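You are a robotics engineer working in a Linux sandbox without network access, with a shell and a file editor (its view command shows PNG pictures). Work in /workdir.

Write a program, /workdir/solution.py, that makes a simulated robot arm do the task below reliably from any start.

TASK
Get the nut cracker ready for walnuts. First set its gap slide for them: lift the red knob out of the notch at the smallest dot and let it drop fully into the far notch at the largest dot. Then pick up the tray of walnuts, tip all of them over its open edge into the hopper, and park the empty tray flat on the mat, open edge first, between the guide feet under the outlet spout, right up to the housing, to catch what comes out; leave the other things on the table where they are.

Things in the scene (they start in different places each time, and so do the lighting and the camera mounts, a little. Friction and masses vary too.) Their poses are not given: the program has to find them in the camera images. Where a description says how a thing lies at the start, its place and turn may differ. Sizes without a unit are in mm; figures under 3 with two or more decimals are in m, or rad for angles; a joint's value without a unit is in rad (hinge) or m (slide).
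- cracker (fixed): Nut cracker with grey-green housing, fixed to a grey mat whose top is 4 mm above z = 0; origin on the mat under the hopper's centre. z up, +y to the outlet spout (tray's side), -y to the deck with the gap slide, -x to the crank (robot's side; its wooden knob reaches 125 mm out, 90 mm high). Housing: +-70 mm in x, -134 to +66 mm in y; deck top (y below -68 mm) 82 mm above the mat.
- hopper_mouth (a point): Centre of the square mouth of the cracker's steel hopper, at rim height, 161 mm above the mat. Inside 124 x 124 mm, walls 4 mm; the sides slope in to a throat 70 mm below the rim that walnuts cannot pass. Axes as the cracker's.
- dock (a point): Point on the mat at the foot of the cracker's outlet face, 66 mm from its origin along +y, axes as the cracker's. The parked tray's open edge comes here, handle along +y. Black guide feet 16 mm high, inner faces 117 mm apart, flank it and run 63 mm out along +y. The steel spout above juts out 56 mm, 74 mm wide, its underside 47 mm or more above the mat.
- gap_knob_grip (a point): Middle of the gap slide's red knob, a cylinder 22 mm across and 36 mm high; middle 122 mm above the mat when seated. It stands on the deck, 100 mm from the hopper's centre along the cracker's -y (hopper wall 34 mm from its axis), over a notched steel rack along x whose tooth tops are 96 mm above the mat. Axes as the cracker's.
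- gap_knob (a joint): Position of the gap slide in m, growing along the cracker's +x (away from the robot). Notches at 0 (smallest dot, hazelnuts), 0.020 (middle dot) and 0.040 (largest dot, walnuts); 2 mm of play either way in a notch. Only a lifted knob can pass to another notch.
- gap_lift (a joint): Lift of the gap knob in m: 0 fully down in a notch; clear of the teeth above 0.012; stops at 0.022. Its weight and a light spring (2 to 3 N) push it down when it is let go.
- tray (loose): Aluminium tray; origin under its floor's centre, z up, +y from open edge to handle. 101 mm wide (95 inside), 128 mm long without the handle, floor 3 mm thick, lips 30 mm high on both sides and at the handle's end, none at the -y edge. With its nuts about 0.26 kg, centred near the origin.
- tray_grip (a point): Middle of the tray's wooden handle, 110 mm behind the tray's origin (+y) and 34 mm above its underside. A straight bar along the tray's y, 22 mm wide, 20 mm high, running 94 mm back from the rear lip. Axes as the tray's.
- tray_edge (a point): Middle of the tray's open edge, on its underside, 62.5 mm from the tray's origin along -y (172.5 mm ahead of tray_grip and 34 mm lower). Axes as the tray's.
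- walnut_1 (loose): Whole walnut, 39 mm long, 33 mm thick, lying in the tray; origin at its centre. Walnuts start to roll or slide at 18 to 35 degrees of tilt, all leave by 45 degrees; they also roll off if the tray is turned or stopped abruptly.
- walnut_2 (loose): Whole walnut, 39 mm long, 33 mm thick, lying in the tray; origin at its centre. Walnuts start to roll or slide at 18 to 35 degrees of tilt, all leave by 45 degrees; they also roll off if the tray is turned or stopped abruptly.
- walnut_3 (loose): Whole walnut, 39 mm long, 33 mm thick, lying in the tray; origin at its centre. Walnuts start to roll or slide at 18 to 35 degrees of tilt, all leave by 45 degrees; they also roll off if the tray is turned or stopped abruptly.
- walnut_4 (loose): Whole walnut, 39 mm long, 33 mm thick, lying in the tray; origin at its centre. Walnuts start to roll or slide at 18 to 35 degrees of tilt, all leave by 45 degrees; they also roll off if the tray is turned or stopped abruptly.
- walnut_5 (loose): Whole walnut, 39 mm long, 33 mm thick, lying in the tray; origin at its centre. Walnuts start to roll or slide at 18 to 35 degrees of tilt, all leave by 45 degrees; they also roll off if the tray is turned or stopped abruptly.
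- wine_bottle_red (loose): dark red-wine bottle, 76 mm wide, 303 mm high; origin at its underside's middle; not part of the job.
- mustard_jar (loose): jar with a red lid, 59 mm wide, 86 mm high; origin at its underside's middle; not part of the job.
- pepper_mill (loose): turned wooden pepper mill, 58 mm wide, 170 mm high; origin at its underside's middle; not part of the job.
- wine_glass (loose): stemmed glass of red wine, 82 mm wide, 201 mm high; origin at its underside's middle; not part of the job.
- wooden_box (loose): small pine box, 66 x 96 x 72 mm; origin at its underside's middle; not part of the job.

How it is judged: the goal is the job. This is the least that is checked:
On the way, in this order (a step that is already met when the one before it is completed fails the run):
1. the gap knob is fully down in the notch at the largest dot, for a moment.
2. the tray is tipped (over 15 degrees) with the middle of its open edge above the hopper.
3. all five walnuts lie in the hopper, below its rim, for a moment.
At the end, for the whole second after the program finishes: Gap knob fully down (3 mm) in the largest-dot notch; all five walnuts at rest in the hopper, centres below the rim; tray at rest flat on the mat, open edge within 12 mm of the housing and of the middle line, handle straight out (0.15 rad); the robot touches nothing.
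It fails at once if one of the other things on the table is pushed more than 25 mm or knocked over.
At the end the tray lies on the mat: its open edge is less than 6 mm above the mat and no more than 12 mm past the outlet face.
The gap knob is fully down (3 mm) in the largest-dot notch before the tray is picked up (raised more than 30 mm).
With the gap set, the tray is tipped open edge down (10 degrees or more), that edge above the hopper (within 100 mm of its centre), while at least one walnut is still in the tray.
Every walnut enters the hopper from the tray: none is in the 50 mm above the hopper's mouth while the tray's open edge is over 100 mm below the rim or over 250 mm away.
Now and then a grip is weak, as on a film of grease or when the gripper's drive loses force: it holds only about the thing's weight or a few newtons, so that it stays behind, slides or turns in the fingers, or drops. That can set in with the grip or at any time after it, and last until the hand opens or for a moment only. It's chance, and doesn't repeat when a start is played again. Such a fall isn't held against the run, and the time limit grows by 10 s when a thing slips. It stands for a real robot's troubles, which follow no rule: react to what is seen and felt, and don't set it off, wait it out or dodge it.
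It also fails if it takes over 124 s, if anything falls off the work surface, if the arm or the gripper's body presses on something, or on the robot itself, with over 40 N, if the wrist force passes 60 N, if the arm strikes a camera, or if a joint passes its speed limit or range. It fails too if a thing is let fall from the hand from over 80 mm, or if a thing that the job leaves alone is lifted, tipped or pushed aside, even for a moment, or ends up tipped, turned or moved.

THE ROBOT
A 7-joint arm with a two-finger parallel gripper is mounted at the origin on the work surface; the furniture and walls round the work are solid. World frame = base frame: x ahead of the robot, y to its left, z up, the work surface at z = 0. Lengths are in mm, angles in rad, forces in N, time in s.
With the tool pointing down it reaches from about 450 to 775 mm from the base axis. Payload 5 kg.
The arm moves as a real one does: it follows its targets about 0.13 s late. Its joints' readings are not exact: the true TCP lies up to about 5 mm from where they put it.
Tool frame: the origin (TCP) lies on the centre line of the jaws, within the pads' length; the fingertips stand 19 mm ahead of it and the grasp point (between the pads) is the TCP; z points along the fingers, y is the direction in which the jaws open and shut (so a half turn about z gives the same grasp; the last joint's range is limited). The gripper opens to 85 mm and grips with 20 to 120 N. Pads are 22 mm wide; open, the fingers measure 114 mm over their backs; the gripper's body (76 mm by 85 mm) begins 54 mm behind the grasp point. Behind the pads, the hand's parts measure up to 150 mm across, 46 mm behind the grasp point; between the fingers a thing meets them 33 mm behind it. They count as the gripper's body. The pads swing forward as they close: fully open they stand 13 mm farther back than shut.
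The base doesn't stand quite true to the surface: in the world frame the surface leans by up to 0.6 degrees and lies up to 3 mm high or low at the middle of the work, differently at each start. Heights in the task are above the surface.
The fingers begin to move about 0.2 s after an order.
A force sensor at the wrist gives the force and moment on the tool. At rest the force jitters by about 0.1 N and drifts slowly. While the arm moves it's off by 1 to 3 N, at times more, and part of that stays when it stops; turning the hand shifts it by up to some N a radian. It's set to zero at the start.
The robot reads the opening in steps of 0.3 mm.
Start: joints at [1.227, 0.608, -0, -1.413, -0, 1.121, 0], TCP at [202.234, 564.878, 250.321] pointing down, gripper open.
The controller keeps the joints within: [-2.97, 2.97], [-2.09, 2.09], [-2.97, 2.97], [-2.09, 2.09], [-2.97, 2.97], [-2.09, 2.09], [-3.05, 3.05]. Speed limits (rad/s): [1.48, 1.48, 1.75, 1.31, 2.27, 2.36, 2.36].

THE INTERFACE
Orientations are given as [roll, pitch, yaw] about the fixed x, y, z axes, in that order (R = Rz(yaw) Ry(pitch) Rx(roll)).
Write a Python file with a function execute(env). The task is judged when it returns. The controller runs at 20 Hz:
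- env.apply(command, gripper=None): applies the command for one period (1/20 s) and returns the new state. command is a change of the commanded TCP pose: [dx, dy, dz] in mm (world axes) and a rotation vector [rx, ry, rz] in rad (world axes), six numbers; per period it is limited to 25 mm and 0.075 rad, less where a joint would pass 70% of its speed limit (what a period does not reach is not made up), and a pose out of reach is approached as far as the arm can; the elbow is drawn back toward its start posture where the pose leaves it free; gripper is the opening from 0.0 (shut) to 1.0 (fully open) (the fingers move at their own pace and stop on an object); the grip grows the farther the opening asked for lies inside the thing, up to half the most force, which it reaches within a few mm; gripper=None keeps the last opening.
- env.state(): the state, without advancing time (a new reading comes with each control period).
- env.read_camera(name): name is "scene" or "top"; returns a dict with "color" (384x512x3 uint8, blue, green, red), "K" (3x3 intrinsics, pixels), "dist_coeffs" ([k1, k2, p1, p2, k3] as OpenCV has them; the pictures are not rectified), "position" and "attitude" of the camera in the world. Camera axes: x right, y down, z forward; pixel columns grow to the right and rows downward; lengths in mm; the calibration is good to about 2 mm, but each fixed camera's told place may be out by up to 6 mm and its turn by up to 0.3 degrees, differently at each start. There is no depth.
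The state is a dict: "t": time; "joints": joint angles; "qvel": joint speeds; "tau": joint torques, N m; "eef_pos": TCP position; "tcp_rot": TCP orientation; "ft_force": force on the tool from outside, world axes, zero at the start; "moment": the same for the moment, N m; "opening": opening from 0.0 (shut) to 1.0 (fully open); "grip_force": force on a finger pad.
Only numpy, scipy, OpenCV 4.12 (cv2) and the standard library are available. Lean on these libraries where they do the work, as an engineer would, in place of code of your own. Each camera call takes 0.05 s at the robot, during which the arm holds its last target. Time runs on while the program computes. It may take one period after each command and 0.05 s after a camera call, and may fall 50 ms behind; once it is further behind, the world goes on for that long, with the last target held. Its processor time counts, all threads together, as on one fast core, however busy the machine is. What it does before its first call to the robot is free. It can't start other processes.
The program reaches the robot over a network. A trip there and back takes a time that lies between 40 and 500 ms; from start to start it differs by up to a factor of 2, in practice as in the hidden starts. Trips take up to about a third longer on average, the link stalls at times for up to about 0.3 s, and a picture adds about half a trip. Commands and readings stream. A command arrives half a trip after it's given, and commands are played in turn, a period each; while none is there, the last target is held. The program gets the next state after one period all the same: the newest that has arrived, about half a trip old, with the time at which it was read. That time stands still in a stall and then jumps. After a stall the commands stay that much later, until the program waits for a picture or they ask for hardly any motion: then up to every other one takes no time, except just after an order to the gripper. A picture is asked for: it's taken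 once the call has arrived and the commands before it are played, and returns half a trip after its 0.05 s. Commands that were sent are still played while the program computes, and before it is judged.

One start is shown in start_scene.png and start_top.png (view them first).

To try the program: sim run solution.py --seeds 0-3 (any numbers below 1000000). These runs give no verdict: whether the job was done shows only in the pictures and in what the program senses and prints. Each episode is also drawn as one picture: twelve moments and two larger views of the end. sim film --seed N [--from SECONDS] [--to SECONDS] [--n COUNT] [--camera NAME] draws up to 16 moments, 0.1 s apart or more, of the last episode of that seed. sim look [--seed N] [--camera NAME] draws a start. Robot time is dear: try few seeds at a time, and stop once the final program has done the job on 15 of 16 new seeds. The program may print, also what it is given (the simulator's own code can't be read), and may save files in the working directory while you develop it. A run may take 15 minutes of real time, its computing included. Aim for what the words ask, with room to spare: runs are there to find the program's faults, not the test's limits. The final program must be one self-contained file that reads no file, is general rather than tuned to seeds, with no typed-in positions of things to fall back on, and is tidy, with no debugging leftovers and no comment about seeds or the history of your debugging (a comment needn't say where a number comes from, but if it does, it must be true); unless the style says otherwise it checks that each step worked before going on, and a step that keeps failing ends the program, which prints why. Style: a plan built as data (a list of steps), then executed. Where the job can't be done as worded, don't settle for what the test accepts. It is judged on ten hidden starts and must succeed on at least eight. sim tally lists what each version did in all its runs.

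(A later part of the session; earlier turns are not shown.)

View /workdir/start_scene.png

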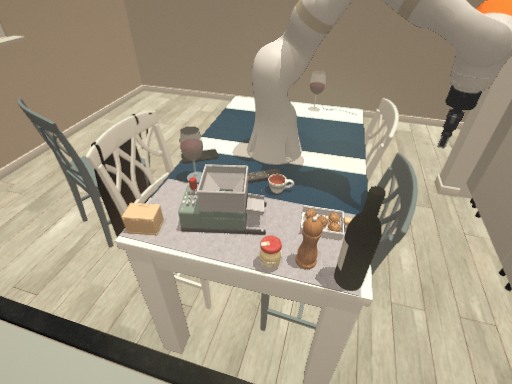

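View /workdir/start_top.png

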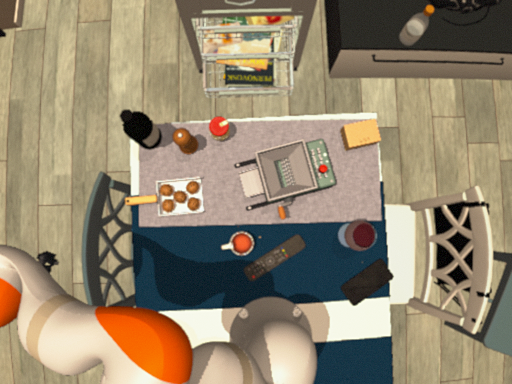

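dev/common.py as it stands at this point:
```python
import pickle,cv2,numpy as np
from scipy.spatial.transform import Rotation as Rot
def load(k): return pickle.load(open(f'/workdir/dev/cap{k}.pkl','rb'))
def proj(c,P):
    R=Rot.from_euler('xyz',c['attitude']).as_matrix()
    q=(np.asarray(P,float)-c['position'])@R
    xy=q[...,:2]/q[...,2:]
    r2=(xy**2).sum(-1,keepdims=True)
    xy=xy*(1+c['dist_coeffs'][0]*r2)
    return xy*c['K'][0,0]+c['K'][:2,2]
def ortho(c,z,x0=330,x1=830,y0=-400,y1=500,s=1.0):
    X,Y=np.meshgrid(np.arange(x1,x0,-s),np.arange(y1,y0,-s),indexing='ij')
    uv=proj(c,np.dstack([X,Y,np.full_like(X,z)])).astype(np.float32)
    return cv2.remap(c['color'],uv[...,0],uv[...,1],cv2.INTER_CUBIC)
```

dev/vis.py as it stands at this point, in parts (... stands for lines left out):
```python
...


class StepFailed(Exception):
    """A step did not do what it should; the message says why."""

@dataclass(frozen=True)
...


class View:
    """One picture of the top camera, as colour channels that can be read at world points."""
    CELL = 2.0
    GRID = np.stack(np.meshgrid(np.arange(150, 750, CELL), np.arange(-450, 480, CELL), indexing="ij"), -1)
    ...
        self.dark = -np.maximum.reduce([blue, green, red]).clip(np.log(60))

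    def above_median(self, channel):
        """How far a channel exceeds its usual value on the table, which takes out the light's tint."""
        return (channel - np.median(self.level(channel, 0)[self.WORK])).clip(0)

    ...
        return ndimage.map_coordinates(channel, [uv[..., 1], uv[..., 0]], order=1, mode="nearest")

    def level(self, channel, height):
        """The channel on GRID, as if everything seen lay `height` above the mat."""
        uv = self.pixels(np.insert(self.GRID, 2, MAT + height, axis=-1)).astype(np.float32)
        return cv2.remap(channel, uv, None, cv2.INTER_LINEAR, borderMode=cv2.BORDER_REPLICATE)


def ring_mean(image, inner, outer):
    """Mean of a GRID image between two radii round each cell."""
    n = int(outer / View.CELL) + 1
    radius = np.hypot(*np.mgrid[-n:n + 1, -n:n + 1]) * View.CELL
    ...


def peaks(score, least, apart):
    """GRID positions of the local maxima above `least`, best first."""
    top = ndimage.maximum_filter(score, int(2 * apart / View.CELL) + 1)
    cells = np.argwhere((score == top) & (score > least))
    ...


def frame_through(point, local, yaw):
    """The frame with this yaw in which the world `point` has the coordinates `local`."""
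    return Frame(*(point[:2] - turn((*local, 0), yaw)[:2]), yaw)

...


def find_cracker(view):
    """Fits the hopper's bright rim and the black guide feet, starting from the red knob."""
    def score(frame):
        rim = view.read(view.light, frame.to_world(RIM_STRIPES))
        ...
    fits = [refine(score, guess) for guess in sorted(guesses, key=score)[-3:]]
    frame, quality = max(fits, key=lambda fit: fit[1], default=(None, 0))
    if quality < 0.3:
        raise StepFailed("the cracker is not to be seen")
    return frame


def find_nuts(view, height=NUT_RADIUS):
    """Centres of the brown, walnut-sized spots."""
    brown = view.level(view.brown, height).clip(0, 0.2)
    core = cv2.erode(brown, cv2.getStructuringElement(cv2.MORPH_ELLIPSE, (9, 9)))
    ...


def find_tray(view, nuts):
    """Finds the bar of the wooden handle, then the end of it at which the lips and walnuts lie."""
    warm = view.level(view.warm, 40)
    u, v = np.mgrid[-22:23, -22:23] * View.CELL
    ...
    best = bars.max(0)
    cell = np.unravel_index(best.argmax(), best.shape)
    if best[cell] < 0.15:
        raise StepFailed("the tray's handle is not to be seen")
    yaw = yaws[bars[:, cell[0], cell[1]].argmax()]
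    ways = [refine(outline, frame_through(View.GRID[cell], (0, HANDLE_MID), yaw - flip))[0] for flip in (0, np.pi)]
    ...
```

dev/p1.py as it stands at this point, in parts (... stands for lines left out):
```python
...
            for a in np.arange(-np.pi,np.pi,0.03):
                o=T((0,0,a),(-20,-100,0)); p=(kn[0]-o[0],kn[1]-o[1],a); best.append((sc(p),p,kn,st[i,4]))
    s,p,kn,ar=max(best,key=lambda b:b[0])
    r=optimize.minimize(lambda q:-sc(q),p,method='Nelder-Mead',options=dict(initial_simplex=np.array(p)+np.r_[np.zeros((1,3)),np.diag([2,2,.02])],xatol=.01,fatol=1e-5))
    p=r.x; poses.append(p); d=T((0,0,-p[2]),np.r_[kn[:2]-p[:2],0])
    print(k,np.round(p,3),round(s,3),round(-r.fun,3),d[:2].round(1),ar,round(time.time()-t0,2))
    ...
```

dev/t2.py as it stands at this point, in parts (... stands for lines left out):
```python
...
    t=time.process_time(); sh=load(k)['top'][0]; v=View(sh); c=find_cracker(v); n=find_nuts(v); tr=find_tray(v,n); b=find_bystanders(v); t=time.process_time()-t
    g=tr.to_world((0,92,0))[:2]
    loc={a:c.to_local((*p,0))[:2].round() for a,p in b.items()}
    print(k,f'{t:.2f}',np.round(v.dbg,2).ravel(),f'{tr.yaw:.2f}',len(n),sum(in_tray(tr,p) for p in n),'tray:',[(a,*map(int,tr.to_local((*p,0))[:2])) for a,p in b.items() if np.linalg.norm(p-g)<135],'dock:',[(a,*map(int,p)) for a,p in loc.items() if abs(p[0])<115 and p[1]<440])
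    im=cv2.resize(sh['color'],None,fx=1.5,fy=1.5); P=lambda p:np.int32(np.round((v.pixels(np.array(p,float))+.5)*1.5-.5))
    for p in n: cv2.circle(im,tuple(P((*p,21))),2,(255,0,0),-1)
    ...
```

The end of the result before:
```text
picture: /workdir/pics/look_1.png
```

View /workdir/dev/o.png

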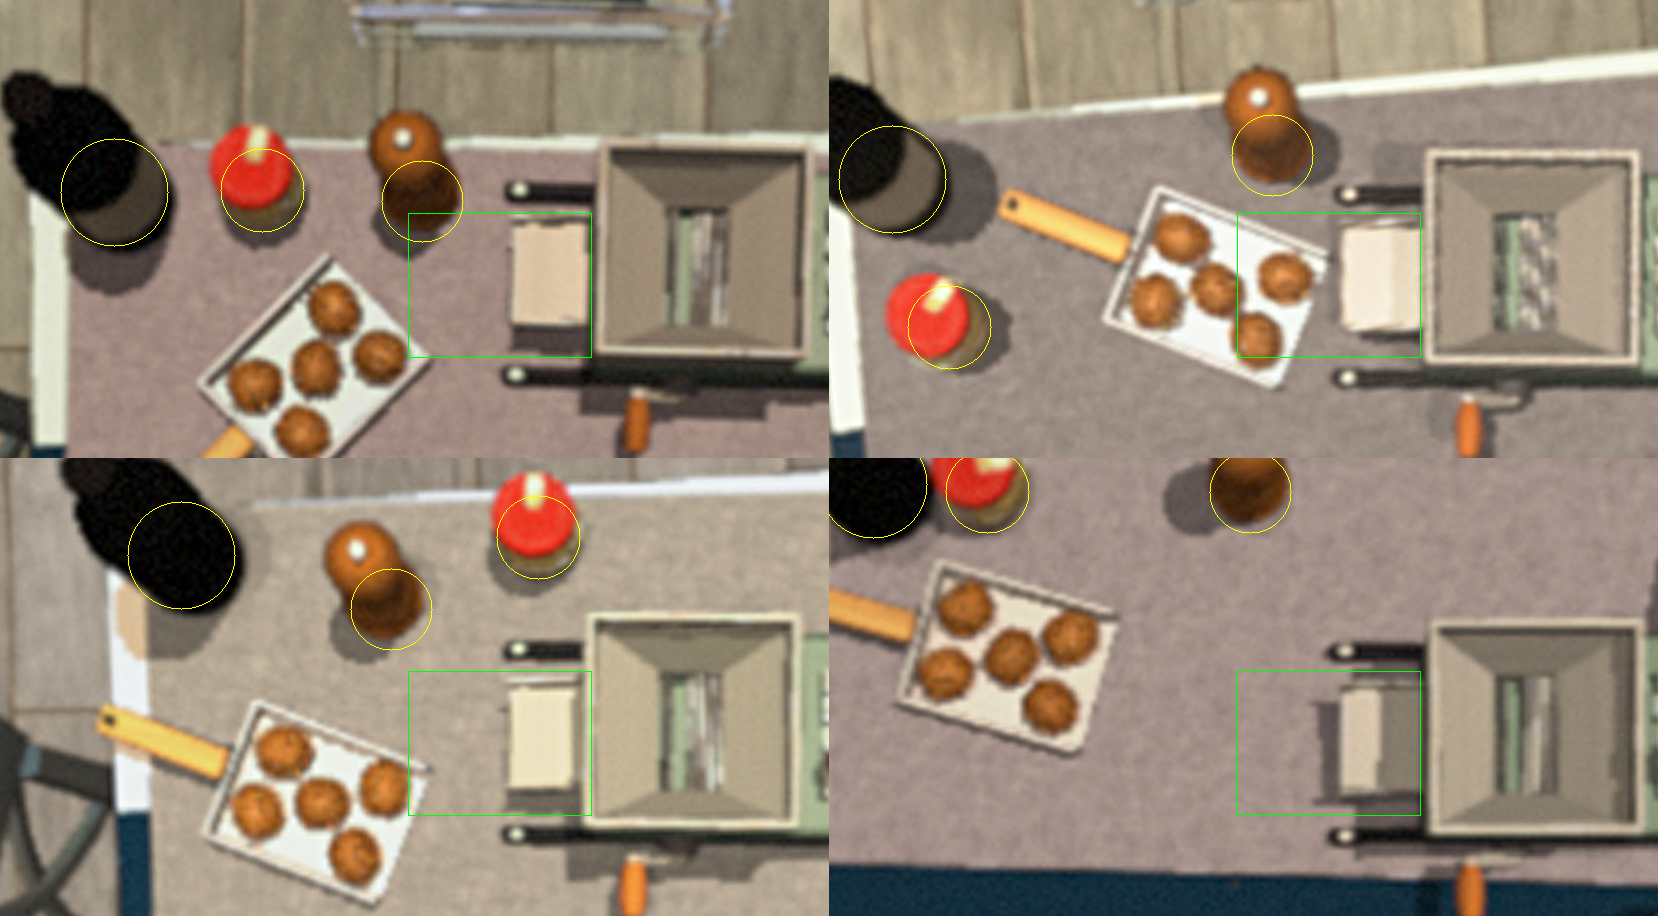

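```bash
cd /workdir; cat > solution.py <<'E'
"""Sets a nut cracker's gap for walnuts, pours the walnuts in and parks their tray under the spout.

The program looks at the table, builds a list of the steps that remain, and runs it. After the
last step, or after one that failed, it looks again and plans anew until nothing remains.

Lengths are in mm, angles in rad, forces in N. A pose is (x, y, z, yaw, pitch): at zero yaw the
jaws shut along x and the tray's handle points along +y; pitch tips the tray's open edge down.
"""
import itertools
from collections import Counter
from dataclasses import dataclass
from typing import Callable

import cv2
import numpy as np
from scipy import ndimage, optimize
from scipy.spatial.transform import Rotation

MAT = 4.0

# The cracker, in its own frame.
RIM, HOPPER_WALL = 161.0, 66.0
KNOB_Y, KNOB_Z, KNOB_RADIUS = -100.0, 122.0, 11.0
NOTCHES, NOTCH_PLAY = (-20.0, 0.0, 20.0), 2.0
DOCK_Y, SPOUT_TIP, FOOT_HEIGHT = 66.0, 122.0, 16.0

# The tray, in its own frame.
EDGE_Y, REAR_Y, TRAY_HALF_WIDTH = -62.5, 65.5, 50.5
HANDLE_MID, HANDLE_END, HANDLE_Z, HANDLE_WIDTH = 110.0, 157.0, 34.0, 22.0
NUT_COUNT, NUT_RADIUS = 5, 17.0

# The robot.
PERIOD, FULL_OPENING, PAD_HALF_WIDTH = 0.05, 85.0, 11.0
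TCP_TO_WRIST, SHOULDER, LEAST_REACH = 280.0, np.array([0, 0, 360.0]), 412.0
TOOL_DOWN = Rotation.from_euler("xyz", (np.pi, 0, np.pi / 2))
LOOKOUT = np.array([280.0, 450.0, 350.0, 0.0, 0.0])

# How the job is done.
KNOB_GRIP_Z, KNOB_LIFT, KNOB_OPENING, HANDLE_OPENING = 129.0, 17.0, 52.0, 44.0
CARRY_Z, CARRY_PITCH = 208.0, -0.17
POUR_Y, POUR_Z, POUR_PITCH = 36.0, RIM + 13, 0.9
ENTRY_Z = 27.0
TRIES = 3


class StepFailed(Exception):
    """A step did not do what it should; the message says why."""


# ---------------------------------------------------------------- geometry

def turn(vectors, yaw):
    c, s = np.cos(yaw), np.sin(yaw)
    return np.asarray(vectors, float) @ np.array([[c, s, 0], [-s, c, 0], [0, 0, 1]])


def attitude(poses):
    return Rotation.from_euler("ZX", np.asarray(poses)[..., 3:])


def place(points, poses):
    """The points of a body at each of its poses, shaped (pose, point, 3)."""
    poses = np.atleast_2d(poses)
    return np.einsum("nij,kj->nki", attitude(poses).as_matrix(), points) + poses[:, None, :3]


@dataclass(frozen=True)
class Frame:
    """Where a thing stands on the mat."""
    x: float
    y: float
    yaw: float

    def to_world(self, points):
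        return turn(points, self.yaw) + (self.x, self.y, MAT)

    def to_local(self, points):
        return turn(np.subtract(points, (self.x, self.y, MAT)), -self.yaw)

    def pose(self, x, y, z, yaw=0.0, pitch=0.0):
        return np.r_[self.to_world((x, y, z)), self.yaw + yaw, pitch]

    def direction(self, x, y, z):
        return turn((x, y, z), self.yaw)


def frame_through(point, local, yaw):
    """The frame with this yaw in which the world `point` has the coordinates `local`."""
    return Frame(*(point[:2] - turn((*local, 0), yaw)[:2]), yaw)


# ---------------------------------------------------------------- seeing

def stripe(start, end, offset, count=24):
    """Points along a level line and along its neighbours `offset` to the left and right."""
    line = np.linspace(start, end, count)
    along = line[-1] - line[0]
    side = turn(along, np.pi / 2) * offset / np.linalg.norm(along)
    return np.stack([line, line + side, line - side])


RIM_STRIPES = np.stack([stripe((-58, s, RIM), (58, s, RIM), 4.5) for s in (-64, 64)]
                       + [stripe((s, -58, RIM), (s, 58, RIM), 4.5) for s in (-64, 64)])
FOOT_STRIPES = np.stack([stripe((s, 85, 14), (s, 114, 14), 11) for s in (-64.5, 64.5)])
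HANDLE_SIDES = np.stack([stripe((11 * s, HANDLE_MID + 40 * s, 40), (11 * s, HANDLE_MID - 40 * s, 40), 2.5)
                         for s in (-1, 1)])
HANDLE_ENDS = np.stack([stripe((-7 * s, HANDLE_MID + 47 * s, 40), (7 * s, HANDLE_MID + 47 * s, 40), 2.5, 6)
                        for s in (-1, 1)])
LIP_LINES = np.array([[np.linspace((s + d, -5, 30), (s + d, 60, 30), 24) for d in range(-6, 7, 2)]
                      for s in (-49, 49)])

# For the bottle, the mill and the jar: the channel in which each stands out, the value at which
# that is cut off, its outline as (height, radius), and the cylinders (radius, height) that hold it.
BYSTANDERS = (
    ("dark", 9.0, ((10, 38), (100, 38), (190, 38), (245, 18), (295, 15)), ((38, 235), (17, 303))),
    ("brown", 0.2, ((10, 29), (75, 22), (145, 27)), ((28, 170),)),
    ("red", 0.8, ((86, 30),), ((30, 86),)),
)


class View:
    """One picture of the top camera, as colour channels that can be read at world points."""
    CELL = 2.0
    GRID = np.stack(np.meshgrid(np.arange(150, 750, CELL), np.arange(-450, 480, CELL), indexing="ij"), -1)
    WORK = np.linalg.norm(GRID, axis=-1) > 380

    def __init__(self, shot):
        self.shot = shot
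        self.axes = Rotation.from_euler("xyz", shot["attitude"]).as_matrix()
        self.maps = {}
        smooth = cv2.GaussianBlur(shot["color"].astype(np.float32), (0, 0), 0.6)
        blue, green, red = cv2.split(np.log(smooth + 12))
        self.light = (blue + green + red) / 3
        self.dark = -np.maximum.reduce([blue, green, red]).clip(np.log(60))
        self.warm = self.above_median(red - blue)
        self.red = self.above_median(red - np.maximum(green, blue))
        self.brown = np.minimum(self.above_median(green - blue), self.above_median(red - green))

    def above_median(self, channel):
        """How far a channel exceeds its usual value on the table, which takes out the light's tint."""
        return (channel - np.median(self.level(channel, NUT_RADIUS)[self.WORK])).clip(0)

    def pixels(self, points):
        ray = (points - self.shot["position"]) @ self.axes
        xy = ray[..., :2] / ray[..., 2:]
        r2 = (xy ** 2).sum(-1, keepdims=True)
        k1, k2, _, _, k3 = self.shot["dist_coeffs"]
        K = self.shot["K"]
        return xy * (1 + r2 * (k1 + r2 * (k2 + r2 * k3))) * np.diag(K)[:2] + K[:2, 2]

    def read(self, channel, points):
        uv = self.pixels(points)
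        return ndimage.map_coordinates(channel, [uv[..., 1], uv[..., 0]], order=1, mode="nearest")

    def level(self, channel, height):
        """The channel on GRID, as if everything seen lay `height` above the mat."""
        if height not in self.maps:
            self.maps[height] = np.float32(self.pixels(np.insert(self.GRID, 2, MAT + height, axis=-1)))
        return cv2.remap(channel, self.maps[height], None, cv2.INTER_LINEAR, borderMode=cv2.BORDER_REPLICATE)


def ring_mean(image, inner, outer):
    """Mean of a GRID image between two radii round each cell."""
    n = int(outer / View.CELL) + 1
    radius = np.hypot(*np.mgrid[-n:n + 1, -n:n + 1]) * View.CELL
    kernel = np.float32((radius >= inner) & (radius <= outer))
    return cv2.filter2D(image, -1, kernel / kernel.sum())


def spot_score(image, radius):
    """How much a disc round each cell stands out from its surroundings."""
    return ring_mean(image, 0, radius) - ring_mean(image, radius + 4, radius + 12)


def peaks(score, least, apart):
    """GRID positions of the local maxima above `least`, best first."""
    top = ndimage.maximum_filter(score, int(apart / View.CELL) | 1)
    found = []
    for cell in sorted(map(tuple, np.argwhere((score == top) & (score > least))), key=lambda c: -score[c]):
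        if all(np.linalg.norm(View.GRID[cell] - other) > apart for other in found):
            found.append(View.GRID[cell])
    return found


def refine(score, frame):
    """The nearby frame with the highest score, and that score."""
    start = np.array([frame.x, frame.y, frame.yaw])
    simplex = start + np.vstack([np.zeros(3), np.diag([2, 2, 0.02])])
    fit = optimize.minimize(lambda p: -score(Frame(*p)), start, method="Nelder-Mead",
                            options=dict(initial_simplex=simplex, xatol=0.02, fatol=1e-4))
    return Frame(*fit.x), -fit.fun


def find_red_spots(view):
    return peaks(spot_score(view.level(view.red, KNOB_Z), KNOB_RADIUS), 0.3, 20)[:4]


def find_cracker(view):
    """Fits the hopper's bright rim and the black guide feet, starting from the red knob."""
    def score(frame):
        rim = view.read(view.light, frame.to_world(RIM_STRIPES))
        feet = view.read(view.light, frame.to_world(FOOT_STRIPES))
        return (2 * rim[:, 0] - rim[:, 1] - rim[:, 2]).mean() + 0.3 * (feet[:, 1:].min(1) - feet[:, 0]).mean()

    guesses = [frame_through(spot, (NOTCHES[0], KNOB_Y), yaw)
               for spot in find_red_spots(view) for yaw in np.arange(-np.pi / 2, np.pi / 2, 0.025)]
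    fits = [refine(score, guess) for guess in sorted(guesses, key=score)[-3:]]
    frame, quality = max(fits, key=lambda fit: fit[1], default=(None, 0))
    if quality < 0.3:
        raise StepFailed("the cracker is not to be seen")
    return frame


def find_knob(view, cracker):
    """The knob's place along the rack; that of a notch if it is at one."""
    for spot in find_red_spots(view):
        x, y, _ = cracker.to_local((*spot, 0))
        if abs(x) < 30 and abs(y - KNOB_Y) < 10:
            return next((notch for notch in NOTCHES if abs(x - notch) < 5), x)
    raise StepFailed("the red knob is not to be seen")


def find_nuts(view):
    """Centres of the brown, walnut-sized spots."""
    brown = view.level(view.brown, NUT_RADIUS).clip(0, 0.2)
    core = cv2.erode(brown, cv2.getStructuringElement(cv2.MORPH_ELLIPSE, (9, 9)))
    return peaks(np.where(core > 0.12, spot_score(brown, 15), 0), 0.06, 24)


def in_tray(tray, point):
    x, y, _ = tray.to_local((*point, 0))
    return abs(x) < TRAY_HALF_WIDTH and EDGE_Y < y < REAR_Y


def find_tray(view, nuts):
    """Finds the bar of the wooden handle, then the end of it at which the lips and walnuts lie."""
    warm = view.level(view.warm, 40)
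    u, v = np.mgrid[-22:23, -22:23] * View.CELL
    yaws = np.arange(0, np.pi, np.pi / 24)
    bars = []
    for yaw in yaws:
        across, along = u * np.cos(yaw) + v * np.sin(yaw), v * np.cos(yaw) - u * np.sin(yaw)
        core, left, right = ((abs(across - side) < 3) & (abs(along) < 38) for side in (0, -18, 18))
        flanks = [cv2.filter2D(warm, -1, np.float32(side / side.sum())) for side in (left, right)]
        bars.append(cv2.erode(warm, np.uint8(core)) - np.maximum(*flanks))
    bars = np.array(bars)

    def outline(frame):
        sides = view.read(view.warm, frame.to_world(HANDLE_SIDES))
        ends = view.read(view.warm, frame.to_world(HANDLE_ENDS))
        return (sides[:, 2] - sides[:, 1]).mean() + 0.5 * (ends[:, 2] - ends[:, 1]).mean()

    def body(frame):
        lips = view.read(view.light, frame.to_world(LIP_LINES))
        sharpness = abs(np.median(np.diff(lips, axis=1), axis=-1)).sum(1).min()
        return sharpness + 0.1 * sum(in_tray(frame, nut) for nut in nuts)

    frames = []
    for spot in peaks(bars.max(0), 0.12, 60)[:3]:
        row, column = np.int32(np.round((spot - View.GRID[0, 0]) / View.CELL))
        yaw = yaws[bars[:, row, column].argmax()]
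        frames += [refine(outline, frame_through(spot, (0, HANDLE_MID), yaw - flip))[0] for flip in (0, np.pi)]
    if not frames:
        raise StepFailed("the tray's handle is not to be seen")
    return max(frames, key=lambda frame: body(frame) + outline(frame))


def find_bystanders(view):
    """Upright cylinders (x, y, radius, top) that hold the tall things on the table."""
    cylinders = []
    for channel, cutoff, outline, solids in BYSTANDERS:
        scores = [spot_score(view.level(getattr(view, channel), height).clip(None, cutoff), radius)
                  for height, radius in outline]
        score = (np.mean(scores, axis=0) + np.min(scores, axis=0)) * View.WORK
        for spot in peaks(score, 0.75 * score.max(), 60)[:2]:
            cylinders += [(*spot, radius, MAT + height) for radius, height in solids]
    return np.array(cylinders).reshape(-1, 4)


# ---------------------------------------------------------------- keeping clear

# Balls (x, y, z, radius) that cover the hand and wrist, about the TCP, and the tray, about its edge.
HAND_BALLS = np.array([(s * x, 0, z, r) for s in (-1, 1) for x, z, r in ((24, -5, 13), (45, 30, 13), (57, 78, 12))]
                      + [(0, 0, z, r) for z, r in ((85, 44), (130, 46), (185, 58), (235, 72), (280, 88))], float)
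TRAY_BALLS = np.array([(s * TRAY_HALF_WIDTH, y, 0, 0) for s in (-1, 0, 1) for y in np.linspace(0, 128, 7)]
                      + [(0, y - EDGE_Y, HANDLE_Z, 12) for y in np.linspace(80, HANDLE_END - 8, 4)])


def clearance(balls, poses, cylinders):
    """At each pose, the least distance between a body's balls and the cylinders."""
    centres = place(balls[:, :3], poses)[:, :, None]
    out = np.linalg.norm(centres[..., :2] - cylinders[:, :2], axis=-1) - cylinders[:, 2]
    over = centres[..., 2] - cylinders[:, 3]
    distance = np.hypot(out.clip(0), over.clip(0)) + np.maximum(out, over).clip(None, 0)
    return (distance - balls[:, 3:]).min(axis=(1, 2), initial=np.inf)


def spare_reach(poses):
    """At each hand pose, how much nearer to the shoulder the wrist could still come."""
    wrists = place([(0, 0, TCP_TO_WRIST)], poses)[:, 0]
    return np.linalg.norm(wrists - SHOULDER, axis=-1) - LEAST_REACH


def fill_in(waypoints, count=6):
    return np.vstack([np.linspace(a, b, count) for a, b in zip(waypoints, waypoints[1:])])


@dataclass(frozen=True)
class Hold:
    """How the tray is held and brought in: where on the handle, the hand's lean towards the open
    edge, and the tray's yaw to the cracker in front of the spout and when parked."""
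    grip_y: float
    lean: float
    entry_yaw: float
    parked_yaw: float

    def hand(self, edge_poses):
        """The hand's poses for these poses of the tray's edge."""
        hands = np.array(edge_poses, float)
        hands[..., :3] += attitude(hands).apply((0, self.grip_y - EDGE_Y, HANDLE_Z))
        hands[..., 4] += self.lean
        return hands


def way_to_hopper(cracker, tray):
    """Waypoints of the tray's edge from where it lies to above the hopper."""
    start = tray.pose(0, EDGE_Y, 0)
    way = [start + (0, 0, ENTRY_Z, 0, 0)]
    corners = cracker.to_local(tray.to_world([(s * TRAY_HALF_WIDTH, EDGE_Y, 0) for s in np.linspace(-1, 1, 9)]))
    under_spout = corners[abs(corners[:, 0]) < 44, 1]
    depth = SPOUT_TIP + 8 - under_spout.min(initial=np.inf)
    if depth > 0:
        way.append(way[-1] + (*cracker.direction(0, depth, 0), 0, 0))
    way.append(way[-1] + (0, 0, CARRY_Z - ENTRY_Z, 0, CARRY_PITCH))
    return way + [cracker.pose(0, POUR_Y, CARRY_Z, pitch=CARRY_PITCH)]


def way_to_dock(cracker, hold):
    """Waypoints of the tray's edge from above the hopper to under the spout, above the guide feet."""
    front = SPOUT_TIP + 10 + TRAY_HALF_WIDTH * abs(hold.entry_yaw)
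    return [cracker.pose(0, POUR_Y + 20, CARRY_Z - 10, pitch=0.3),
            cracker.pose(0, front, CARRY_Z - 10, hold.entry_yaw),
            cracker.pose(0, front, ENTRY_Z, hold.entry_yaw),
            cracker.pose(0, DOCK_Y + 10, ENTRY_Z, hold.parked_yaw)]


def choose_hold(cracker, tray, cylinders):
    """The plainest hold that keeps clear of the things on the table and within the arm's reach."""
    def rate(hold):
        legs = ([tray.pose(0, EDGE_Y, 0)] + way_to_hopper(cracker, tray),
                way_to_dock(cracker, hold) + [cracker.pose(0, DOCK_Y, 0, hold.parked_yaw)])
        edges = np.vstack([fill_in(leg) for leg in legs])
        hands = hold.hand(edges)
        gaps = np.r_[clearance(TRAY_BALLS, edges, cylinders), clearance(HAND_BALLS, hands, cylinders)]
        squeeze = np.r_[24 - gaps, 22 - spare_reach(hands)].clip(0)
        oddness = (abs(hold.grip_y - 90) + 60 * abs(hold.lean)
                   + 60 * abs(hold.entry_yaw) + 1500 * abs(hold.parked_yaw))
        return (squeeze ** 2).sum() + oddness, gaps.min()

    options = ((84, 90, 104), (-0.2, -0.1, 0, 0.1, 0.2, 0.3), (-0.2, -0.1, 0, 0.1, 0.2), (-0.04, 0, 0.04))
    choice = [90, 0, 0, 0]
    for index, values in itertools.islice(itertools.cycle(enumerate(options)), 2 * len(options)):
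        choice[index] = min(values, key=lambda v: rate(Hold(*choice[:index], v, *choice[index + 1:]))[0])
    return Hold(*choice), rate(Hold(*choice))[1]


# ---------------------------------------------------------------- moving and feeling

class Arm:
    """Streams poses to the robot. Poses are in the top camera's idea of the world; `offset`,
    found by touch, leads from there to the robot's own."""

    def __init__(self, env):
        self.env = env
        self.state = env.state()
        self.offset = np.zeros(3)
        self.pose = self.sensed()
        self.opening = FULL_OPENING
        self.watch = None

    def sensed(self):
        rotation = Rotation.from_euler("xyz", self.state["tcp_rot"]) * TOOL_DOWN.inv()
        return np.r_[self.state["eef_pos"] - self.offset, rotation.as_euler("ZXY")[:2]]

    def sensed_opening(self):
        return self.state["opening"] * FULL_OPENING

    def correct(self, error):
        """Takes note that the hand is `error` farther on than it was thought to be."""
        self.offset -= error
        self.pose[:3] += error

    def tick(self, pose=None):
        pose = self.pose if pose is None else np.array(pose)
        spin = (attitude(pose) * attitude(self.pose).inv()).as_rotvec()
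        self.state = self.env.apply(np.r_[pose[:3] - self.pose[:3], spin], self.opening / FULL_OPENING)
        self.pose = pose
        if self.watch:
            self.watch()

    def load(self, ticks=3):
        """Force and moment at the wrist, averaged while the arm stands still."""
        readings = []
        for _ in range(ticks):
            self.tick()
            readings.append(np.r_[self.state["ft_force"], self.state["moment"]])
        return np.mean(readings, axis=0)

    def wait(self, seconds, until=lambda: False):
        for _ in range(round(seconds / PERIOD)):
            if until():
                return True
            self.tick()
        return until()

    def arrived(self):
        miss = self.sensed() - self.pose
        return np.linalg.norm(miss[:3]) < 0.8 and abs(miss[3:]).max() < 0.005

    def glide(self, waypoints, speed=280.0, spin=0.8, blend=0.35):
        """Runs through the waypoints with rounded corners; does not wait for the arm to follow."""
        points = np.vstack([self.pose, waypoints])
        legs = np.diff(points, axis=0)
        durations = np.maximum(np.linalg.norm(legs[:, :3], axis=1) / speed, np.linalg.norm(legs[:, 3:], axis=1) / spin)
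        knots = np.r_[0, np.cumsum(durations + 1e-6)]
        window = round(blend / PERIOD) | 1
        times = np.arange(-(window // 2), knots[-1] / PERIOD + window // 2 + 1) * PERIOD
        path = np.column_stack([np.interp(times, knots, column) for column in points.T])
        for pose in ndimage.uniform_filter1d(path, window, axis=0, mode="nearest")[1:]:
            self.tick(pose)

    def move(self, waypoints, **pace):
        """Glides through the waypoints and waits until the arm is seen to be at the last one."""
        self.glide(waypoints, **pace)
        if self.wait(1.5, self.arrived):
            return
        goal, self.pose = self.pose, self.sensed()
        if np.linalg.norm(self.state["ft_force"]) < 15:
            self.glide([goal], speed=30.0, spin=0.2)
            if self.wait(1.5, self.arrived):
                return
            self.pose = self.sensed()
        raise StepFailed("the arm did not get to where it was sent")

    def shifted(self, vector):
        return self.pose + (*vector, 0, 0)

    def creep(self, vector, lead=2.0, force=3.5, rest=None):
        """Moves by `vector` or until something resists; returns whether it did. The arm is stiff and
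        its readings are late, so the target is never more than `lead` ahead of the last reading."""
        length = np.linalg.norm(vector)
        direction = np.asarray(vector) / length
        rest = self.load()[:3] if rest is None else rest
        start, sent = self.pose.copy(), 0.0
        for _ in range(round((3 + length / lead) / PERIOD)):
            gone = (self.sensed() - start)[:3] @ direction
            if (rest - self.state["ft_force"]) @ direction > force:
                self.tick(start + (*direction * gone, 0, 0))
                return True
            if gone > length - 0.15:
                return False
            sent = max(sent, min(length, gone + lead, sent + lead / 3))
            self.tick(start + (*direction * sent, 0, 0))
        raise StepFailed("the arm does not follow")

    def grip(self, width):
        """Shuts the fingers on a thing of this width."""
        self.opening = 0.0
        self.wait(2.0, lambda: self.state["grip_force"] > 40 or self.sensed_opening() < 5)
        self.wait(0.15)
        if abs(self.sensed_opening() - width) > 7:
            raise StepFailed(f"the fingers shut to {self.sensed_opening():.0f} mm on a thing of {width:.0f} mm")

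    def release(self, opening):
        self.watch = None
        self.opening = opening
        self.wait(2.0, lambda: self.sensed_opening() > opening - 3)


# ---------------------------------------------------------------- the job

class Job:
    """What is known of the scene, and the steps that change it."""

    def __init__(self, env):
        self.env = env
        self.arm = Arm(env)
        self.cracker = self.cylinders = self.knob_x = self.tray = self.hold = None
        self.nuts_in_tray = 0
        self.calibrated = self.gap_set = False

    def survey(self):
        view = View(self.env.read_camera("top"))
        if self.cracker is None:
            self.cracker, self.cylinders = find_cracker(view), find_bystanders(view)
        self.knob_x = find_knob(view, self.cracker)
        nuts = find_nuts(view)
        self.tray = find_tray(view, nuts)
        self.nuts_in_tray = sum(in_tray(self.tray, nut) for nut in nuts)

    def tray_is_parked(self):
        x, y, _ = self.cracker.to_local(self.tray.to_world((0, EDGE_Y, 0)))
        return abs(x) < 10 and abs(y - DOCK_Y) < 9 and abs(self.tray.yaw - self.cracker.yaw) < 0.11

    def travel(self, goal):
        """Takes the hand up, round the base above everything in the way, and down to `goal`."""
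        start = self.arm.pose
        ends = np.array([(np.hypot(*p[:2]), np.arctan2(p[1], p[0]), *p[2:]) for p in (start, goal)])
        radius, bearing, _, yaw, pitch = np.linspace(*ends, 12).T
        for height in (245.0, LOOKOUT[2]):
            arc = np.column_stack([radius * np.cos(bearing), radius * np.sin(bearing), np.full(12, height), yaw, pitch])
            if clearance(HAND_BALLS, arc, self.cylinders).min() > 40:
                break
        self.arm.move([*arc, goal])

    def withdraw(self):
        self.travel(LOOKOUT)

    # The gap slide.

    def feel_hopper(self):
        """Touches the hopper's wall with the sides of the pads, which fixes the cracker's y."""
        arm, touch_y = self.arm, -HOPPER_WALL - PAD_HALF_WIDTH
        arm.opening = KNOB_OPENING + 6
        self.travel(self.cracker.pose(self.knob_x, touch_y - 14, RIM))
        if not arm.creep(self.cracker.direction(0, 30, 0)):
            raise StepFailed("the hopper's wall was not felt")
        arm.correct(self.cracker.direction(0, touch_y - self.cracker.to_local(arm.pose[:3])[1], 0))

    def feel_knob(self):
        """Pushes the knob to the side of its notch with one pad, which fixes the cracker's x."""
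        arm = self.arm
        arm.move([self.cracker.pose(self.knob_x, KNOB_Y, RIM),
                  self.cracker.pose(self.knob_x, KNOB_Y, KNOB_GRIP_Z)], speed=90.0, blend=0.25)
        arm.opening = KNOB_OPENING
        if not arm.creep(self.cracker.direction(32, 0, 0)):
            raise StepFailed("the knob was not felt")
        touch_x = self.knob_x + NOTCH_PLAY - KNOB_RADIUS + arm.sensed_opening() / 2
        arm.correct(self.cracker.direction(touch_x - self.cracker.to_local(arm.pose[:3])[0], 0, 0))
        self.calibrated = True

    def go_to_knob(self):
        self.arm.opening = KNOB_OPENING
        self.travel(self.cracker.pose(self.knob_x, KNOB_Y, KNOB_GRIP_Z))

    def lift_knob(self):
        arm = self.arm
        arm.move([self.cracker.pose(self.knob_x, KNOB_Y, KNOB_GRIP_Z)], speed=60.0, blend=0.15)
        arm.grip(2 * KNOB_RADIUS)
        arm.move([arm.shifted((0, 0, KNOB_LIFT))], speed=40.0, blend=0.15)

    def slide_knob(self):
        """A knob that is not up, or slips down, stops at the far side of a notch: creeps past each."""
        arm, z = self.arm, KNOB_GRIP_Z + KNOB_LIFT
        for notch in NOTCHES[:-1]:
            if notch >= self.knob_x:
                arm.glide([self.cracker.pose(notch + NOTCH_PLAY - 1, KNOB_Y, z)], speed=40.0, blend=0.15)
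                if arm.creep(self.cracker.direction(3.5, 0, 0), force=10.0):
                    raise StepFailed("the knob is caught in a notch")
        arm.move([self.cracker.pose(NOTCHES[-1], KNOB_Y, z)], speed=40.0, blend=0.15)

    def drop_knob(self):
        """Lets the knob go, then nudges it back: only the side of the far notch stops it there."""
        arm, gap = self.arm, 4.0
        arm.release(2 * (KNOB_RADIUS + gap))
        arm.move([self.cracker.pose(NOTCHES[-1], KNOB_Y, KNOB_GRIP_Z)], speed=60.0, blend=0.15)
        if not arm.creep(self.cracker.direction(-gap - NOTCH_PLAY - 3, 0, 0)):
            raise StepFailed("the knob has not dropped into the far notch")
        arm.opening = KNOB_OPENING
        arm.glide([self.cracker.pose(NOTCHES[-1], KNOB_Y, KNOB_GRIP_Z)], speed=40.0, blend=0.15)
        self.gap_set = True

    def leave_knob(self):
        self.arm.release(KNOB_OPENING)

    # The tray.

    def grip_tray(self):
        self.hold, gap = choose_hold(self.cracker, self.tray, self.cylinders)
        print(self.hold, gap)
        hand = self.hold.hand(self.tray.pose(0, EDGE_Y, 0))
        self.arm.opening = HANDLE_OPENING
        self.travel(hand)
        self.rest = self.arm.load()
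        self.arm.grip(HANDLE_WIDTH)

    def lift_tray(self):
        self.arm.move(self.hold.hand(way_to_hopper(self.cracker, self.tray)[:1]), speed=80.0)
        print("lift", self.arm.load() - self.rest)

    def carry_tray(self):
        self.arm.glide(self.hold.hand(way_to_hopper(self.cracker, self.tray)[1:]), speed=200.0, spin=0.6, blend=0.5)

    def pour(self):
        tipping = [self.cracker.pose(0, POUR_Y, POUR_Z, pitch=pitch) for pitch in np.linspace(0.2, POUR_PITCH, 8)]
        self.arm.glide(self.hold.hand(tipping), speed=150.0, spin=0.4)
        self.arm.wait(0.6)
        self.arm.glide(self.hold.hand([tipping[-1] + (0, 0, 20, 0, 0)]), speed=60.0)

    def bring_to_dock(self):
        way = self.hold.hand(way_to_dock(self.cracker, self.hold))
        self.arm.glide(way[:-1], speed=200.0, spin=0.7)
        self.arm.move(way[-1:], speed=80.0)

    def park(self):
        arm = self.arm
        arm.creep((0, 0, -ENTRY_Z - 10), lead=4.0, force=2.5)
        print("down", arm.pose[2] - MAT - HANDLE_Z)
        arm.move([arm.shifted((0, 0, 2))], speed=40.0, blend=0.15)
        arm.creep(self.cracker.direction(0, -20, 0), force=5.0)
        print("in", self.cracker.to_local(arm.pose[:3])[1] - self.hold.grip_y + EDGE_Y)
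        arm.move([arm.shifted(self.cracker.direction(0, 1.5, -2))], speed=40.0, blend=0.15)
        arm.release(36.0)

    def leave_tray(self):
        self.arm.release(HANDLE_OPENING)


# ---------------------------------------------------------------- the plan

@dataclass(frozen=True)
class Step:
    name: str
    run: Callable[[], None]
    on_failure: Callable[[], None]


def build_plan(job):
    """The steps that remain, given what the last survey showed."""
    plan = []
    if not job.calibrated:
        plan += [Step("feel for the hopper", job.feel_hopper, job.leave_knob),
                 Step("feel for the knob", job.feel_knob, job.leave_knob)]
    if not job.gap_set or job.knob_x != NOTCHES[-1]:
        if job.calibrated:
            plan += [Step("go to the knob", job.go_to_knob, job.leave_knob)]
        plan += [Step("lift the knob", job.lift_knob, job.leave_knob),
                 Step("slide the knob", job.slide_knob, job.leave_knob),
                 Step("drop the knob", job.drop_knob, job.leave_knob)]
    if job.nuts_in_tray or not job.tray_is_parked():
        plan += [Step("grip the tray", job.grip_tray, job.leave_tray),
                 Step("lift the tray", job.lift_tray, job.leave_tray),
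                 Step("carry the tray", job.carry_tray, job.leave_tray),
                 Step("pour", job.pour, job.leave_tray),
                 Step("bring the tray to the dock", job.bring_to_dock, job.leave_tray),
                 Step("park the tray", job.park, job.leave_tray)]
    return plan


def execute(env):
    job = Job(env)
    for _ in range(2):
        job.survey()
        print(job.cracker.to_local(job.tray.to_world((0, EDGE_Y, 0))), job.tray.yaw - job.cracker.yaw, job.knob_x, job.nuts_in_tray, job.arm.offset)
        plan = build_plan(job)
        if not plan or _:
            print("done", len(plan))
            return
        for step in plan:
            print(f"{job.arm.state['t']:5.1f} s  {step.name}")
            step.run()
        job.withdraw()
E
cat > dev/harness.py <<'E'
"""Runs solution.py and records everything it is given."""
import pickle, uuid, builtins
NS={'__name__':'builtins'}
exec(compile(open('/workdir/solution.py').read(),'solution.py','exec'),NS)
class Proxy:
    def __init__(s,env): s.env=env; s.log=[]; s.pics=[]; s.msgs=[]; s.hook=None
    def apply(s,c,g=None):
        if s.hook: g=s.hook(g)
        st=s.env.apply(c,g); s.log.append((c,g,st)); return st
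    def state(s): return s.env.state()
    def read_camera(s,n):
        p=s.env.read_camera(n); s.pics.append((len(s.log),n,p)); return p
def execute(env,setup=None):
    p=Proxy(env); n=uuid.uuid4().hex[:6]; print('LOG',n)
    def pr(*a): s=' '.join(map(str,a)); p.msgs.append((len(p.log),s)); builtins.print(s)
    NS['print']=pr
    if setup: setup(p,NS)
    try: NS['execute'](p)
    finally: pickle.dump((p.log,p.pics,p.msgs),open(f'/workdir/dev/log_{n}.pkl','wb'))
E
cat > dev/run.sh <<'E'
#!/bin/bash
cd /workdir; sim run ${2:-dev/harness.py} --seeds $1 > dev/out.txt; cat dev/out.txt
awk '/^seed [0-9]+:/{s=$2; sub(":","",s)} /LOG/{print "mv dev/log_"$2".pkl dev/log"s".pkl"}' dev/out.txt | sh
E
chmod +x dev/run.sh
cat > dev/t3.py <<'E'
import sys; sys.path.insert(0,'/workdir')
from common import load
from solution import *
import time
def fk(q):
    ax='zyzyzyz'; sg=[1,1,1,-1,1,1,1]; d=[0,360,0,420,0,400,0]; p=np.zeros(3); R=np.eye(3); P=[];A=[]
    for a,s,l,x in zip(ax,sg,d,q):
        p=p+R[:,2]*l; e=np.eye(3)['xyz'.index(a)]*s; A.append(R@e);P.append(p); R=R@Rotation.from_rotvec(e*x).as_matrix()
    p=p+R[:,2]*280.3
    return p,R,np.vstack([np.cross(A,p-np.array(P)).T,np.array(A).T])
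q0=np.array([1.227,0.608,0,-1.413,0,1.121,0])
print(fk(q0)[0],Rotation.from_matrix(fk(q0)[1]).as_euler('xyz'))
for k in range(60):
    t=time.process_time(); v=View(load(k)['top'][0]); c=find_cracker(v); cy=find_bystanders(v); n=find_nuts(v); tr=find_tray(v,n); t1=time.process_time()
    h,gap=choose_hold(c,tr,cy); t2=time.process_time()
    way=[h.hand(w) for w in way_to_hopper(c,tr)+[c.pose(0,POUR_Y,POUR_Z,pitch=p) for p in (.2,.5,.9)]+way_to_dock(c,h)]
    way=fill_in([np.r_[202,565,250,-.344,0]]+way,12); q=q0.copy(); Q=[]
    for w in way:
        for i in range(3):
            p,R,J=fk(q); e=np.r_[w[:3]-p,(attitude(w)*TOOL_DOWN*Rotation.from_matrix(R).inv()).as_rotvec()]
            Ji=np.linalg.pinv(J); q=q+Ji@e+.05*(np.eye(7)-Ji@J)@(q0-q)
        Q.append(q)
    print(k,f'{t1-t:.2f} {t2-t1:.2f}',find_knob(v,c),sum(in_tray(tr,p) for p in n),f'{tr.yaw:.2f}',len(cy),list(vars(h).values()),round(gap),len(way_to_hopper(c,tr)),np.abs(Q).max(0).round(2))
E
cd dev; python3 t3.py
```

```text
[202.21952638 564.83691943 250.37314178] [-3.14159265e+00 -4.07346410e-04 -1.91459265e+00]
0 0.85 0.03 -20.0 5 0.70 6 [84, 0.3, 0.2, 0.04] 12 3 [1.26 1.81 1.96 1.84 0.97 1.38 4.29]
1 0.74 0.03 -20.0 5 0.41 6 [90, 0, 0, 0] 24 3 [1.06 1.67 2.02 2.02 1.04 1.61 4.45]
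2 0.68 0.02 -20.0 5 -0.45 4 [90, 0, 0, 0] 29 3 [1.18 1.6  1.94 1.83 0.97 1.33 4.15]
3 0.72 0.02 -20.0 5 0.22 4 [90, -0.2, 0, 0] 84 3 [0.81 0.93 0.7  2.02 0.9  1.4  5.43]
4 0.70 0.02 -20.0 5 -0.08 5 [90, 0, 0, 0] 27 3 [1.18 1.62 1.97 1.87 0.98 1.33 4.14]
5 0.69 0.02 -20.0 5 -0.77 5 [90, 0, 0, 0] 39 3 [1.28 1.64 1.98 1.94 0.99 1.55 4.55]
6 0.69 0.02 -20.0 5 0.09 4 [90, 0, 0, 0] 60 3 [1.16 1.7  2.04 1.98 1.02 1.48 4.38]
7 0.73 0.03 -20.0 5 0.31 6 [84, 0.1, 0, 0] 25 3 [1.18 1.67 1.94 1.89 0.95 1.36 4.1 ]
8 0.70 0.03 -20.0 5 -0.01 5 [104, -0.1, 0, 0] 43 3 [0.81 0.89 0.7  2.03 0.92 1.43 5.38]
9 0.72 0.03 -20.0 5 0.50 5 [90, 0, 0, 0] 37 3 [1.3  1.63 1.97 1.89 0.98 1.47 4.39]
10 0.81 0.02 -20.0 5 0.93 4 [90, 0, 0, 0] 37 3 [1.14 1.7  2.04 2.03 1.03 1.59 4.43]
11 0.77 0.03 -20.0 5 -0.08 6 [90, 0.1, 0, 0] 24 3 [1.33 1.73 2.02 1.94 0.99 1.51 4.32]
12 0.74 0.03 -20.0 5 0.18 4 [90, 0, 0, 0] 52 3 [1.25 1.67 2.01 1.92 1.01 1.44 4.35]
13 0.72 0.03 -20.0 5 -0.32 4 [84, 0.1, 0, 0] 21 3 [1.16 1.73 1.98 1.92 1.   1.31 4.04]
14 0.73 0.02 -20.0 5 0.45 4 [90, 0, 0, 0] 27 3 [1.   1.67 2.01 1.93 1.   1.42 4.14]
15 0.74 0.03 -20.0 5 0.29 5 [104, 0, 0.1, 0.04] 23 3 [1.05 1.54 1.93 1.88 0.97 1.25 3.93]
16 0.71 0.03 -20.0 5 -0.39 5 [104, -0.2, 0.2, 0.04] 20 3 [1.07 1.37 1.89 1.83 0.95 1.56 4.19]
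17 0.67 0.02 -20.0 5 -0.25 5 [84, 0.3, 0, 0.04] -32 3 [1.3  1.89 2.06 2.02 1.09 1.65 4.23]
18 0.67 0.02 -20.0 5 0.19 4 [90, 0, 0, 0] 48 3 [1.31 1.64 1.98 1.9  0.99 1.48 4.43]
19 0.68 0.02 -20.0 5 0.01 4 [84, 0.2, 0, 0] 24 3 [1.21 1.75 1.95 1.87 0.95 1.29 4.08]
20 0.71 0.02 -20.0 5 0.66 4 [90, 0, 0, 0] 40 3 [1.3  1.65 1.99 1.89 1.   1.43 4.33]
21 0.70 0.02 -20.0 5 -0.12 4 [90, 0, 0, 0] 23 3 [1.22 1.66 2.01 2.03 1.04 1.63 4.73]
22 0.70 0.02 -20.0 5 0.46 4 [90, 0, 0, 0] 80 3 [1.23 1.71 2.05 1.98 1.03 1.46 4.37]
23 0.71 0.02 -20.0 5 0.10 4 [90, 0, 0, 0] 32 3 [1.05 1.56 1.9  1.89 0.97 1.6  4.43]
24 0.77 0.03 -20.0 5 0.06 5 [90, 0, 0, 0] 69 3 [1.13 1.65 1.99 1.95 0.99 1.54 4.39]
25 0.72 0.03 -20.0 5 0.47 4 [90, 0, 0, 0] 50 3 [1.18 1.67 2.02 1.94 1.01 1.47 4.31]
26 0.69 0.02 -20.0 5 0.20 4 [90, 0, 0, 0] 31 3 [1.05 1.55 1.88 1.82 0.92 1.52 4.36]
27 0.70 0.03 -20.0 5 -0.25 5 [84, 0.3, 0, 0] 12 3 [1.29 1.93 2.07 2.03 1.09 1.53 4.12]
28 0.81 0.03 -20.0 5 0.51 4 [90, 0, 0, 0] 46 3 [1.28 1.65 2.   1.9  1.   1.42 4.34]
29 0.80 0.03 -20.0 5 -0.41 5 [90, 0, 0, 0] 22 3 [1.36 1.6  1.97 2.01 1.02 1.53 4.86]
30 0.73 0.02 -20.0 5 -0.10 4 [90, 0, 0, 0] 31 3 [1.19 1.64 1.99 1.98 1.   1.6  4.56]
31 0.74 0.03 -20.0 5 0.09 7 [90, 0, -0.2, -0.04] -20 3 [1.16 1.63 1.97 1.86 0.98 1.42 4.26]
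32 0.71 0.02 -20.0 5 0.56 4 [90, 0, 0, 0] 68 3 [1.14 1.63 1.97 1.87 0.98 1.37 4.16]
33 0.74 0.03 -20.0 5 -0.00 5 [90, 0, 0, 0] 23 3 [1.19 1.68 2.02 1.95 1.01 1.39 4.24]
34 0.76 0.03 -20.0 5 0.68 4 [90, 0, 0, 0] 43 3 [1.1  1.61 1.95 1.93 0.97 1.53 4.31]
35 0.85 0.03 -20.0 5 0.55 4 [90, 0, 0, 0] 56 3 [1.07 1.6  1.95 1.98 1.02 1.65 4.43]
36 0.86 0.03 -20.0 5 0.29 4 [90, 0, 0, 0] 26 3 [1.21 1.63 1.98 1.94 0.99 1.55 4.45]
37 0.88 0.03 -20.0 5 -0.37 5 [84, 0, 0, 0] 25 3 [1.13 1.64 1.97 1.96 0.99 1.57 4.47]
38 0.74 0.03 -20.0 5 -0.23 5 [84, 0.3, 0, 0] 18 3 [1.23 1.92 2.06 2.03 1.09 1.54 4.14]
39 0.75 0.03 -20.0 5 -0.05 4 [84, 0.3, 0, 0] 11 3 [1.13 1.86 1.97 1.91 0.99 1.23 4.02]
40 0.80 0.03 -20.0 5 -0.45 4 [90, 0, 0, 0.04] 13 3 [1.21 1.57 1.91 1.78 0.94 1.37 4.25]
41 0.74 0.03 -20.0 5 0.11 5 [84, 0.3, 0.1, 0] -35 3 [1.05 1.84 2.   1.94 1.05 1.52 4.23]
42 0.74 0.03 -20.0 5 0.54 4 [90, -0.1, 0, 0] 53 3 [0.88 0.89 0.78 2.03 0.92 1.4  5.32]
43 0.75 0.03 -20.0 5 0.23 5 [90, 0, 0, 0] 66 3 [1.11 1.66 2.01 2.02 1.04 1.64 4.52]
44 0.73 0.03 -20.0 5 -0.03 6 [104, -0.1, 0.2, 0.04] 10 3 [1.14 1.48 1.92 1.78 0.94 1.39 4.25]
45 0.74 0.03 -20.0 5 0.25 6 [90, 0, 0, 0] 65 3 [1.08 1.66 2.   1.98 1.01 1.58 4.4 ]
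46 0.74 0.03 -20.0 5 -0.00 5 [90, 0, 0, 0] 33 3 [0.99 1.58 1.92 1.81 0.94 1.43 4.2 ]
47 0.75 0.03 -20.0 5 0.36 5 [90, 0, 0, 0] 38 3 [1.23 1.64 1.98 1.87 0.99 1.39 4.26]
48 0.72 0.03 -20.0 5 -0.11 6 [104, 0, 0, 0] 25 3 [1.06 1.6  1.97 1.88 0.96 1.53 4.33]
49 0.72 0.03 -20.0 5 0.55 4 [90, 0, 0, 0] 28 3 [1.14 1.63 1.97 1.93 0.98 1.55 4.38]
50 0.75 0.03 -20.0 5 0.27 6 [90, 0, 0, 0] 28 3 [1.06 1.56 1.9  1.93 1.01 1.67 4.51]
51 0.75 0.03 -20.0 5 -0.15 5 [84, 0.3, 0, -0.04] 20 3 [1.25 1.94 2.06 2.04 1.1  1.49 4.09]
52 0.78 0.03 -20.0 5 -0.11 4 [90, 0.1, 0, 0] 23 3 [1.22 1.69 1.96 1.85 0.97 1.3  4.07]
53 0.78 0.03 -20.0 5 0.33 8 [90, 0, -0.2, -0.04] -19 3 [1.02 1.58 1.91 1.89 0.95 1.6  4.41]
54 0.69 0.02 -20.0 5 -0.38 4 [84, 0, 0, 0] 24 3 [1.18 1.62 1.95 1.94 0.98 1.58 4.52]
55 0.72 0.03 -20.0 5 0.80 5 [104, 0, 0.2, 0.04] -15 3 [1.05 1.48 1.84 1.89 0.96 1.35 4.2 ]
56 0.72 0.03 -20.0 5 -0.28 6 [104, 0, -0.1, -0.04] 20 3 [0.81 0.94 0.79 2.05 0.92 1.49 5.46]
57 0.72 0.02 -20.0 5 0.19 5 [90, 0, 0, 0] 55 3 [1.22 1.67 2.01 1.92 1.01 1.43 4.31]
58 0.71 0.02 -20.0 5 0.19 4 [90, 0, 0, 0] 59 3 [1.3  1.64 1.99 1.95 1.   1.54 4.56]
59 0.72 0.03 -20.0 5 0.57 6 [90, 0, 0, 0] 43 3 [1.13 1.64 1.99 1.89 0.99 1.39 4.18]
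```

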